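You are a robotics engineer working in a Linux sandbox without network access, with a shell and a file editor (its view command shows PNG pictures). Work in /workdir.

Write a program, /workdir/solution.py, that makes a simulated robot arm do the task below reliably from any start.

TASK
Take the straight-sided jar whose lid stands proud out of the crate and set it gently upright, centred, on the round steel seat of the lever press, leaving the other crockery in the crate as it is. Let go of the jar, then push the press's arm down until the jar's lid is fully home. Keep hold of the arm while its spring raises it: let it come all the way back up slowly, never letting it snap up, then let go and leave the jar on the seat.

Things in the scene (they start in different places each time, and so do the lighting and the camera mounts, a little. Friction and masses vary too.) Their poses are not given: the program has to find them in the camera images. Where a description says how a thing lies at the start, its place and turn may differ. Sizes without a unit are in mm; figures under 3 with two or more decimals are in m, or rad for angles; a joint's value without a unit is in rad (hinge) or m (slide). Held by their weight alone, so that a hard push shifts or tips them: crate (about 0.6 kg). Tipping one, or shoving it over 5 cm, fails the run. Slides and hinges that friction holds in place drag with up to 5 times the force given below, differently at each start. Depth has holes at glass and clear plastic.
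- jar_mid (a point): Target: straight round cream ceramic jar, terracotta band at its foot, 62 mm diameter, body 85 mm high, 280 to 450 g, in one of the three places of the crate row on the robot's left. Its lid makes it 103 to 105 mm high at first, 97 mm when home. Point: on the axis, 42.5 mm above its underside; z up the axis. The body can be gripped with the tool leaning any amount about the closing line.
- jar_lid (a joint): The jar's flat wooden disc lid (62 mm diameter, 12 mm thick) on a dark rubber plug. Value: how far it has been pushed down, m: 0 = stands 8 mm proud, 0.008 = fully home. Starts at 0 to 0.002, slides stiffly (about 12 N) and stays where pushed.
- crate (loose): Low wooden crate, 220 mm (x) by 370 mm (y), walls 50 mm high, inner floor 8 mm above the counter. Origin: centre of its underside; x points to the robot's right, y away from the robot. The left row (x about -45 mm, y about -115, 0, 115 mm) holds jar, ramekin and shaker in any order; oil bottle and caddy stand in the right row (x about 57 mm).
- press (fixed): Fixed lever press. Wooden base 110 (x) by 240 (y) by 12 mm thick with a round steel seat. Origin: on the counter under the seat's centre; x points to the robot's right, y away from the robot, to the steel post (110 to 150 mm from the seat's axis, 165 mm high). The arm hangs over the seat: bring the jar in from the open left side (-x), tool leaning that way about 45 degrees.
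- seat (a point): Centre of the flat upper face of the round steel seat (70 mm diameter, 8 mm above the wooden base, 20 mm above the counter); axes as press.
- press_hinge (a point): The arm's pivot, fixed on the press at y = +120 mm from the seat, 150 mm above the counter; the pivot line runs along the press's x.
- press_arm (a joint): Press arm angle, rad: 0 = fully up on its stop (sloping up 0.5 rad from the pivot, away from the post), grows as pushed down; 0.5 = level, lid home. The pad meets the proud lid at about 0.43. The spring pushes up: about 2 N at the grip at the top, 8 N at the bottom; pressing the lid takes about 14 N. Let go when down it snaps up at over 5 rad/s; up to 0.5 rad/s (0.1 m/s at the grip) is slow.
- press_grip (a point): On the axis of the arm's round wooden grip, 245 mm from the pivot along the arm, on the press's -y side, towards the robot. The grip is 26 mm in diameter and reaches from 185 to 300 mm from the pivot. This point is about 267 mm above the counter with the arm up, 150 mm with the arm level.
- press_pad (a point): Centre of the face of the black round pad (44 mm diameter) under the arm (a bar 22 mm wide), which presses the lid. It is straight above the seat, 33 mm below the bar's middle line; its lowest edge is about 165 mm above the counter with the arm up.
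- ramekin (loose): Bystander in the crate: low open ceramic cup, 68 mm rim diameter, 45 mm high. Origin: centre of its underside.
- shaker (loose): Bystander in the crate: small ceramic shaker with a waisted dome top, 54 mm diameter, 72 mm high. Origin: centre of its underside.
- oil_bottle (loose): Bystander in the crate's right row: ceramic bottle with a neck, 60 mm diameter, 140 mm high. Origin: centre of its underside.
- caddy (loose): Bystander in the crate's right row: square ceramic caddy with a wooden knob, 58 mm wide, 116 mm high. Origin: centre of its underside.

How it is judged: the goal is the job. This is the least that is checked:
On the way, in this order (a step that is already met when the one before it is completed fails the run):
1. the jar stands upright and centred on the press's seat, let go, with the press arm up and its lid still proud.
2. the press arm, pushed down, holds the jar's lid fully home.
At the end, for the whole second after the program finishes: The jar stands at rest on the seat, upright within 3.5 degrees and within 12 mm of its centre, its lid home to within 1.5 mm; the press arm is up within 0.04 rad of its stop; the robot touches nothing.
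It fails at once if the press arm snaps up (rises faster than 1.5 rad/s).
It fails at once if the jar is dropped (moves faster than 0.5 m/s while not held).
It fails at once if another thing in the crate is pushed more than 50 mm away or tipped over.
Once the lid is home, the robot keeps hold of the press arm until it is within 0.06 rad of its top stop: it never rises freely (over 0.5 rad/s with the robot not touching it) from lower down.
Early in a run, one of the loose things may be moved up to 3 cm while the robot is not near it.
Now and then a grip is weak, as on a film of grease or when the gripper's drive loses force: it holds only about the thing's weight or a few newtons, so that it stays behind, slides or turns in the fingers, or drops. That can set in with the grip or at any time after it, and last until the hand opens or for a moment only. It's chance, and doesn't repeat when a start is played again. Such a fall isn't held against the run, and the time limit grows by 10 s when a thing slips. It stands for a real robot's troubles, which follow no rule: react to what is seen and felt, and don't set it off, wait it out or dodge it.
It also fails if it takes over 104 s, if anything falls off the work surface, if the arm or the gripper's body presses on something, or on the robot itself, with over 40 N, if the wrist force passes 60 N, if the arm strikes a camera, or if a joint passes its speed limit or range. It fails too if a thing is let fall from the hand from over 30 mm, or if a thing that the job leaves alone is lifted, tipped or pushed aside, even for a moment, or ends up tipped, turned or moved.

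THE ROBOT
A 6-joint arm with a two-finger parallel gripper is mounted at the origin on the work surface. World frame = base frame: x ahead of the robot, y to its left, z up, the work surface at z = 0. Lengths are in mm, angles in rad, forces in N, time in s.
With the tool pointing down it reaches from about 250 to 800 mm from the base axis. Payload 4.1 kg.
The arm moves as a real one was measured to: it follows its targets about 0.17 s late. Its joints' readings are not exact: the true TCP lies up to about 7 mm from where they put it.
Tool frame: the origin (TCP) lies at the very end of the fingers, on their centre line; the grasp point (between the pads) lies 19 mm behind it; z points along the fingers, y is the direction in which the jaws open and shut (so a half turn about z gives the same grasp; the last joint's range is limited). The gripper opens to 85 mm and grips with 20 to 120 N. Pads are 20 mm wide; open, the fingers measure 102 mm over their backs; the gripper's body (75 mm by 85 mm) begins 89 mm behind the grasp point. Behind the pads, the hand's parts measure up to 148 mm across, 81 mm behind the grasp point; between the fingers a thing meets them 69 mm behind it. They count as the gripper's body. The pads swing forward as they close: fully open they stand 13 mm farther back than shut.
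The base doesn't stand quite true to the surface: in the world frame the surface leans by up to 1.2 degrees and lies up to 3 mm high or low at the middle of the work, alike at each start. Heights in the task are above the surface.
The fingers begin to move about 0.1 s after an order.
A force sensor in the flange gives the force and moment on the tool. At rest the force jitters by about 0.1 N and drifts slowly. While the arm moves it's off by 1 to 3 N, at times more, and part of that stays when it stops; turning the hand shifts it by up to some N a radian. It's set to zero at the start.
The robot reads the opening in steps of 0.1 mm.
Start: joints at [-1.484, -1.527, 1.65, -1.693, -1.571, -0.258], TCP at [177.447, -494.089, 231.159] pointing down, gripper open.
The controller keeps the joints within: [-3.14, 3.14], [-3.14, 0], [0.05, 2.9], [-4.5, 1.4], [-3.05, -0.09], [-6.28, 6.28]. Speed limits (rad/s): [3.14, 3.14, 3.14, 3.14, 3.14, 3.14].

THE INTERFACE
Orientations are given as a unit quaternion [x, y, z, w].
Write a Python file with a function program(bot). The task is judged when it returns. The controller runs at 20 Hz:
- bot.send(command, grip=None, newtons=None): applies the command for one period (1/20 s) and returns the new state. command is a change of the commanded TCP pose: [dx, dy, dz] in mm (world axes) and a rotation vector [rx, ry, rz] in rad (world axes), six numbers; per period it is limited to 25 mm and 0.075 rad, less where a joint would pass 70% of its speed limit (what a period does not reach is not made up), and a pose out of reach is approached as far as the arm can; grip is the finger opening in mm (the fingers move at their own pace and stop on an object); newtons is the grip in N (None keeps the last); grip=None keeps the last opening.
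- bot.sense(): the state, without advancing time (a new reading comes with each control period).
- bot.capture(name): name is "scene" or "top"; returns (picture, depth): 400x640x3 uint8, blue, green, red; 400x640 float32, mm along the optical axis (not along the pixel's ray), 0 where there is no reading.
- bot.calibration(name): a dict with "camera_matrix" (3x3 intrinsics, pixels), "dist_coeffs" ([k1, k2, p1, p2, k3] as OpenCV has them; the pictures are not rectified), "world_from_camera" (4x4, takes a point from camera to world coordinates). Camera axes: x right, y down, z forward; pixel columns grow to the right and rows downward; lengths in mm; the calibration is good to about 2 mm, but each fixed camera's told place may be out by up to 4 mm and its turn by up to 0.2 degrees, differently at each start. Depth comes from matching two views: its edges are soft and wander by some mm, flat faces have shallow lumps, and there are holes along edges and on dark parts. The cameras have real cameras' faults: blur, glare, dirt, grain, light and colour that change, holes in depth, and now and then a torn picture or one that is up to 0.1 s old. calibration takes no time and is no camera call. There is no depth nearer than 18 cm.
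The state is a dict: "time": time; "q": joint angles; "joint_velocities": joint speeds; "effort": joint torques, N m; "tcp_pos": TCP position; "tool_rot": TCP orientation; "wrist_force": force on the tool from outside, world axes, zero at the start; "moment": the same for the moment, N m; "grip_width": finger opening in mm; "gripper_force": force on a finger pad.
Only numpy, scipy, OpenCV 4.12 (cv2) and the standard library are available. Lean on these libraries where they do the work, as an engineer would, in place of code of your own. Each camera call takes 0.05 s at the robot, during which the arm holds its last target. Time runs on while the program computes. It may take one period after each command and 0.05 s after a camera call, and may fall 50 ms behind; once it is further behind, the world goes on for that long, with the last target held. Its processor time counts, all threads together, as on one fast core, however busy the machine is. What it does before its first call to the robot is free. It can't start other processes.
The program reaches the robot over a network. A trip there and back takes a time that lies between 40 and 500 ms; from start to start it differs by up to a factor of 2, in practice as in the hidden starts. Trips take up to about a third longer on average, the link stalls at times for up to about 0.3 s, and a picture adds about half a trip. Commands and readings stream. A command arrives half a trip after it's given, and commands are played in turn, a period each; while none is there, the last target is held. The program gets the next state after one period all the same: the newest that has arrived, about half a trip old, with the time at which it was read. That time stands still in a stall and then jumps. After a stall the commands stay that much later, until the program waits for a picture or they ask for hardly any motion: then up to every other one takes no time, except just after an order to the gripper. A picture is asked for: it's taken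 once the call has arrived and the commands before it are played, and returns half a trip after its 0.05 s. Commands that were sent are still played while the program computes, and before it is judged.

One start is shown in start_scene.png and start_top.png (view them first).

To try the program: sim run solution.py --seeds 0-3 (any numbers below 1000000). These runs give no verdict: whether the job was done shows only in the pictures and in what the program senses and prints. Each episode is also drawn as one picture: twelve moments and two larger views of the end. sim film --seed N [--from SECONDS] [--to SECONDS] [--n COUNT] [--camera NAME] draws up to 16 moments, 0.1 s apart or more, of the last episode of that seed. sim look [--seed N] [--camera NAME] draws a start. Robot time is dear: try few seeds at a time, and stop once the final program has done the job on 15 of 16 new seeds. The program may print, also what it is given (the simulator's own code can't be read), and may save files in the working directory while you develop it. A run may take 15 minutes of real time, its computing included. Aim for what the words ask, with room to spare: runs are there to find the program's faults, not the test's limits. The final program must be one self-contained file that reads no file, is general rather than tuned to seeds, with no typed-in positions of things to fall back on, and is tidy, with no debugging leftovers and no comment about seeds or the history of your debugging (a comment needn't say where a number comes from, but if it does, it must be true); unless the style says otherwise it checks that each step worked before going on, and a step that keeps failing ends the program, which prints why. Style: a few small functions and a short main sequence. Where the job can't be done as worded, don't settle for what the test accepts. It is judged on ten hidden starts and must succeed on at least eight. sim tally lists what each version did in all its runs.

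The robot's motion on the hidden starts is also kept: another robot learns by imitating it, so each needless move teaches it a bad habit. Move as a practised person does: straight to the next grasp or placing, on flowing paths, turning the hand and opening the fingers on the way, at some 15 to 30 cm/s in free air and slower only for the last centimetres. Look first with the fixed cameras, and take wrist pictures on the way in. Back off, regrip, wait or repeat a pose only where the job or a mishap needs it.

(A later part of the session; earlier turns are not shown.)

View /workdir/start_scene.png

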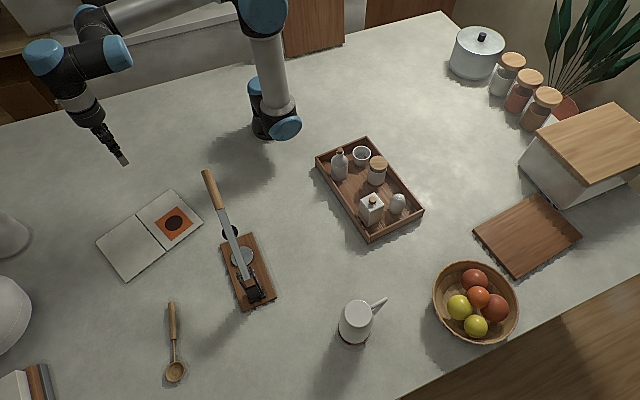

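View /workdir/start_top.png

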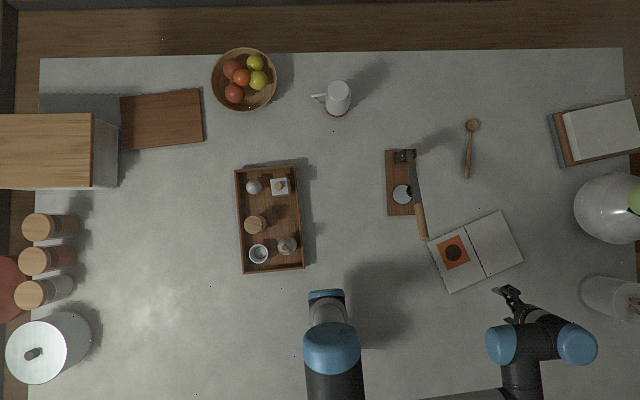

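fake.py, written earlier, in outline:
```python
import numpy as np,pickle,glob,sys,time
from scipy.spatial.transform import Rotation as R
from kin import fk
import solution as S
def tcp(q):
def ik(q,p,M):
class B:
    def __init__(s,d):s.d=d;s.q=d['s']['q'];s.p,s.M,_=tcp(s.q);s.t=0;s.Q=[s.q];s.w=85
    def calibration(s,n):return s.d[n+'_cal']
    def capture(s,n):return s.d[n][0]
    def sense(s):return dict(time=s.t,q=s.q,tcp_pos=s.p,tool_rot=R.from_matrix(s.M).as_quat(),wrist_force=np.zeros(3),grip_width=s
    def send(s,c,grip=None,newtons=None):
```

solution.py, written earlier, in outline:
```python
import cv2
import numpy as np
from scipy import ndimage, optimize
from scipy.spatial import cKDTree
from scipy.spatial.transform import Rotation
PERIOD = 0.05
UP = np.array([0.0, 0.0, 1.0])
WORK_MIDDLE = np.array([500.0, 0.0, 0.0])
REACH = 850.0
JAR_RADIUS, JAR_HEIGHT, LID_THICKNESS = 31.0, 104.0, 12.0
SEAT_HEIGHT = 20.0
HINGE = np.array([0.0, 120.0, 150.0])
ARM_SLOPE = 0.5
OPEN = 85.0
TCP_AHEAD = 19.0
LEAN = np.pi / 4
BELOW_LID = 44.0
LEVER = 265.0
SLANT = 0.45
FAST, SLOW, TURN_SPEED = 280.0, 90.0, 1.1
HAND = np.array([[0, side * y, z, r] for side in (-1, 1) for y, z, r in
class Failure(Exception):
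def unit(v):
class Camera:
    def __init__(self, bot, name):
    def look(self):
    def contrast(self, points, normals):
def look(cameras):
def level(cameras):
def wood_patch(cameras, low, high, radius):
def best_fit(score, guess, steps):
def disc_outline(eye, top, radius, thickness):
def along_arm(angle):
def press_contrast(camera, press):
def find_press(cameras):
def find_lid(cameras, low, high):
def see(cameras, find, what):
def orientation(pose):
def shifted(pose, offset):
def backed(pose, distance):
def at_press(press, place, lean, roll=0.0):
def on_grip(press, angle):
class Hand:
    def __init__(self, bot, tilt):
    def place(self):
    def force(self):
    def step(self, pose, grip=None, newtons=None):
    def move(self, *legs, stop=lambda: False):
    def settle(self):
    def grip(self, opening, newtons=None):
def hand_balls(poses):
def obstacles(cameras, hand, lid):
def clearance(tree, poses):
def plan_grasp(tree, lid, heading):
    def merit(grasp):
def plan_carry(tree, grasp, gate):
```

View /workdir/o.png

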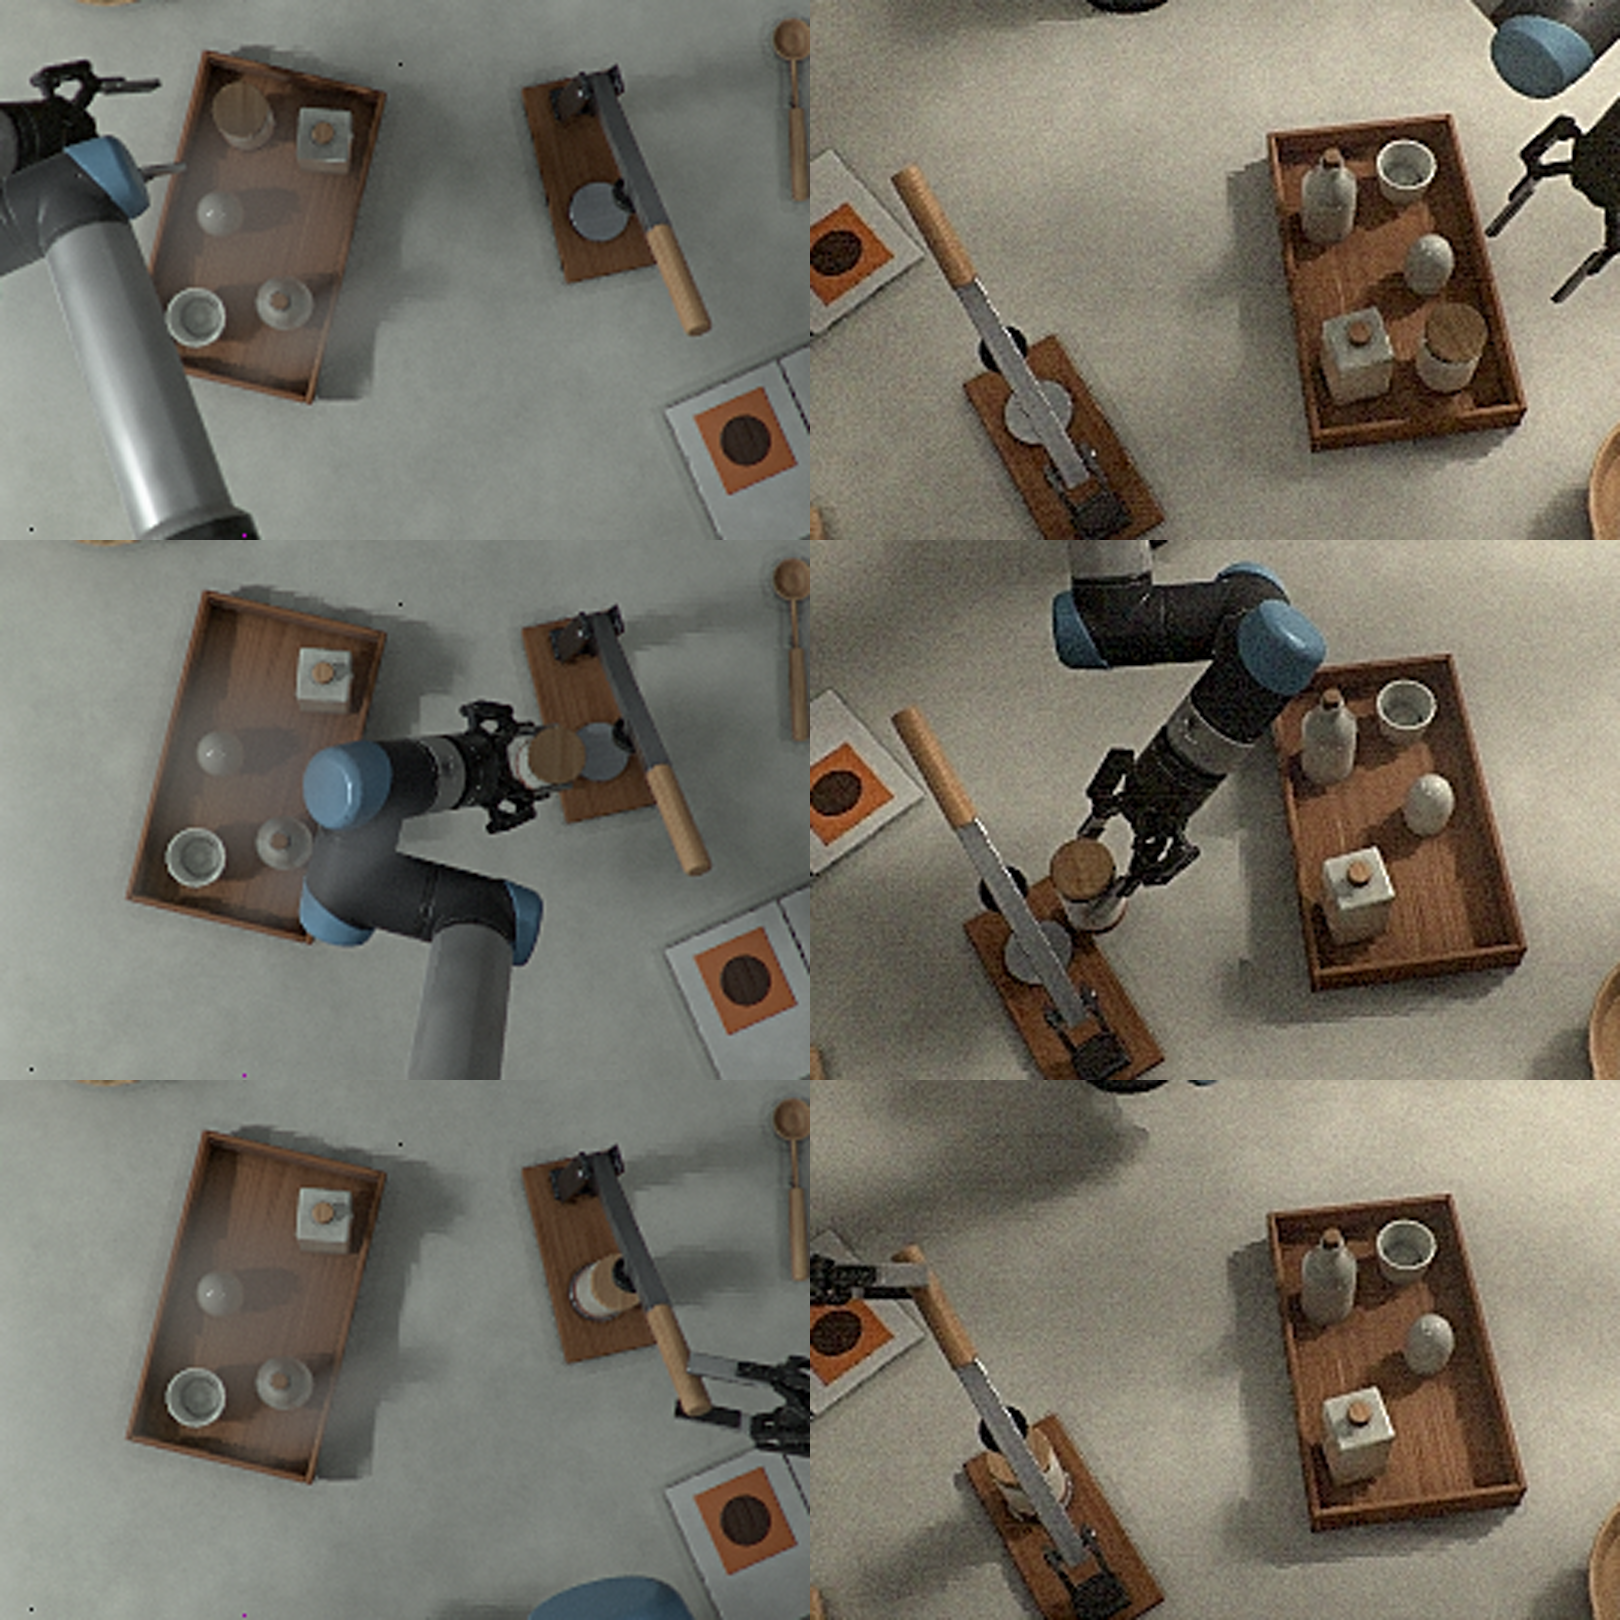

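```bash
cd /workdir; cat > sweep.py <<'E'
import numpy as np, solution as S, itertools
from solution import *
from fake import ik,tcp
np.set_printoptions(precision=2,suppress=True,linewidth=200)
class H(Hand):
    def __init__(s,p): s.pose=p;s.P=[p]
    def step(s,p,*a): s.pose=p;s.P.append(p)
def legs(press,p):
    g=on_grip(press,0.03)
    return [(backed(p,55),120),(at_press(press,[-85,-20,175],LEAN),FAST),
      (at_press(press,[-80,-110,300],0.2,-0.2),FAST),
      (at_press(press,[-10,-170,345],-0.5,-0.6)+[0,0,0,-.3,0,0],FAST),
      (backed(g,65),FAST),(g,120)]
arm=np.array([HINGE+l*along_arm(0) for l in range(0,301,5)])
for sl in (.45,.6):
  S.SLANT=sl;print(sl)
  for x,y,h in itertools.product((470,600),(-100,-310),(-1.85,-1.3)):
    press=np.array([x,y,h]);p=at_press(press,[0,0,80],LEAN);hd=H(p);hd.move(*legs(press,p));n=len(hd.P)
    hd.move(*[(on_grip(press,a),80) for a in np.linspace(.05,.55,10)])
    P=np.array(hd.P);q=np.array([-.2,-1.3,1.8,-2.0,-2.3,1.5]);Q=[]
    for a in P:
        M=orientation(a).as_matrix()
        if not Q:
            p0,M0,_=tcp(q)
            if M0[:,1]@M[:,1]<0:q[5]-=np.pi
            p0,M0,_=tcp(q);rv=Rotation.from_matrix(M@M0.T).as_rotvec()
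            for t in np.linspace(0,1,30):q=ik(q,p0+t*(a[:3]+19*M[:,2]-p0),Rotation.from_rotvec(t*rv).as_matrix()@M0)
        q=ik(q,a[:3]+19*M[:,2],M);Q.append(q)
    Q=np.array(Q);A=np.array([at_press(press,a,0)[:3] for a in arm])
    c=(cKDTree(A).query(hand_balls(P[:n]))[0]-HAND[:,3]-13).min(1)
    print(press,n/20,'elbow',Q[:,2].min().round(2),Q[:,2].max().round(2),'q5',Q[:,4].min().round(2),Q[:,4].max().round(2),'v',(abs(np.diff(Q,axis=0)).max()*20).round(2))
  print(c[::3].round())
E
python3 sweep.py
cat > t3.py <<'E'
from solution import *
import pickle,sys
np.set_printoptions(precision=2,suppress=True,linewidth=200)
class B:
    def __init__(s,d):s.d=d;s.i=0
    def calibration(s,n):return s.d['cal'][n]
    def capture(s,n):s.i+=1;return s.d['pics'][s.i-1][2]
b=B(pickle.load(open(sys.argv[1],'rb')));C=[Camera(b,'top'),Camera(b,'scene')];look(C);level(C);press=find_press(C)
b.i=6;look(C)
g=np.arange(-20,21,2.)
for c in C:
  for th in (12,104):
    M=np.array([[c.contrast(*disc_outline(c.eye,np.r_[press[:2]+[x,y],124],31,th)) for y in g] for x in g]);i=np.unravel_index(M.argmax(),M.shape);print(c.name,th,g[list(i)],M.max(),M[10,10],np.median(M))
  P=c.points[(np.linalg.norm(c.points[:,:2]-press[:2],axis=1)<55)&(c.points[:,2]>45)&(c.points[:,2]<132)];print(len(P),(P[:,:2]-press[:2]).mean(0))
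E
python3 t3.py logs/0_*
```

```text
0.45
[ 470.   -100.     -1.85] 4.05 elbow 1.8 2.42 q5 -2.33 -0.75 v 1.72
[ 470.  -100.    -1.3] 4.05 elbow 1.52 2.33 q5 -2.33 -1.05 v 1.3
[ 470.   -310.     -1.85] 4.05 elbow 1.54 2.02 q5 -2.35 -0.81 v 1.25
[ 470.  -310.    -1.3] 4.05 elbow 0.74 2.35 q5 -2.1 -1.16 v 2.05
[ 600.   -100.     -1.85] 4.05 elbow 1.42 2.2 q5 -2.33 -0.42 v 1.85
[ 600.  -100.    -1.3] 4.05 elbow 1.25 1.97 q5 -2.33 -0.84 v 1.21
[ 600.   -310.     -1.85] 4.05 elbow 1.42 1.68 q5 -2.36 -0.58 v 1.54
[ 600.  -310.    -1.3] 4.05 elbow -0.84 2.01 q5 -2.17 -1.0 v 33.65
[37. 38. 40. 44. 48. 52. 59. 63. 62. 54. 46. 39. 35. 37. 43. 42. 39. 34. 31. 31. 35. 40. 36. 25. 15. 12. 11.]
0.6
[ 470.   -100.     -1.85] 4.0 elbow 1.8 2.54 q5 -2.33 -0.71 v 1.67
[ 470.  -100.    -1.3] 4.0 elbow 1.6 2.33 q5 -2.33 -0.98 v 1.3
[ 470.   -310.     -1.85] 4.0 elbow 1.6 2.02 q5 -2.35 -0.74 v 1.24
[ 470.  -310.    -1.3] 4.0 elbow 0.9 2.35 q5 -2.1 -1.08 v 2.05
[ 600.   -100.     -1.85] 4.0 elbow 1.42 2.33 q5 -2.33 -0.32 v 1.72
[ 600.  -100.    -1.3] 4.0 elbow 1.39 1.97 q5 -2.33 -0.76 v 1.2
[ 600.   -310.     -1.85] 4.0 elbow 1.44 1.82 q5 -2.36 -0.47 v 1.46
[ 600.  -310.    -1.3] 4.0 elbow 0.55 2.01 q5 -2.17 -0.89 v 1.75
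[37. 38. 40. 44. 48. 52. 59. 63. 62. 54. 46. 39. 35. 37. 43. 42. 39. 34. 31. 31. 33. 37. 33. 23. 14. 11. 11.]
press [ 566.07 -269.53   -1.35] (array([ 571.27, -270.64,   -1.37]), array([ 559.67, -271.79,   -1.37])) (np.float64(0.6395005583763123), np.float64(0.6817705035209656))
top 12 [-8. 16.] 0.46857807 0.3293838 0.1906827
top 104 [-4.  8.] 0.45235038 0.30905044 0.21304345
145 [-11.48  17.65]
scene 12 [2. 2.] 0.41416296 0.3580668 0.28081438
scene 104 [6. 4.] 0.44352365 0.3167847 0.28660795
94 [15.83 -4.09]
```

```bash
cd /workdir; cat >> t3.py <<'E'
def fitcyl(C,xy,top,r=31):
    P=np.vstack([c.points for c in C]);P=P[(np.linalg.norm(P[:,:2]-xy,axis=1)<55)&(P[:,2]>top-75)&(P[:,2]<top+8)]
    def res(c): return np.maximum(np.linalg.norm(P[:,:2]-c,axis=1)-r,P[:,2]-top)
    f=optimize.least_squares(res,xy,loss='cauchy',f_scale=3);return f.x-xy,len(P),np.median(abs(f.fun))
print('seated',fitcyl(C,press[:2],124),fitcyl(C[:1],press[:2],124),fitcyl(C[1:],press[:2],124))
im=np.zeros((600,1200,3),np.uint8)
for c,col in zip(C,((0,255,0),(0,0,255))):
    P=c.points[(np.linalg.norm(c.points[:,:2]-press[:2],axis=1)<60)&(c.points[:,2]>30)&(c.points[:,2]<135)]-np.r_[press[:2],0]
    for p in P:
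        cv2.circle(im,(int(300-p[1]*5),int(300-p[0]*5)),2 if p[2]<115 else 4,col,-1);cv2.circle(im,(int(900+np.hypot(*p[:2])*4),int(590-p[2]*4)),2,col,-1)
cv2.circle(im,(300,300),155,(255,255,255));cv2.rectangle(im,(900,590-124*4),(900+124,590-80),(255,255,255));cv2.imwrite('o.png',im)
import glob,fake
for f in sorted(glob.glob('data/*')):
    b=fake.B(pickle.load(open(f,'rb')));C=[Camera(b,'top'),Camera(b,'scene')];look(C);level(C);press=find_press(C);l=find_lid(C,95,130);print('   >>>',fitcyl(C,l[:2],112))
E
python3 t3.py logs/0_* | grep -e seated -e '>>>'
```

View /workdir/o.png

```text
seated (array([3.27, 1.65]), 235, np.float64(1.9560335789452665)) (array([0.67, 0.09]), 144, np.float64(1.633034609757738)) (array([5.72, 2.65]), 91, np.float64(1.9121958313756515))
   >>> (array([-6.07, -2.84]), 657, np.float64(2.047342648723699))
   >>> (array([3.18, 0.25]), 636, np.float64(2.3211286409622076))
   >>> (array([0.79, 4.41]), 621, np.float64(2.9179474295033287))
   >>> (array([-7.86, -1.52]), 728, np.float64(2.1041159921570554))
   >>> (array([-3.59,  2.33]), 557, np.float64(2.35141961117003))
   >>> (array([-5.17,  3.48]), 558, np.float64(2.663243699503333))
```

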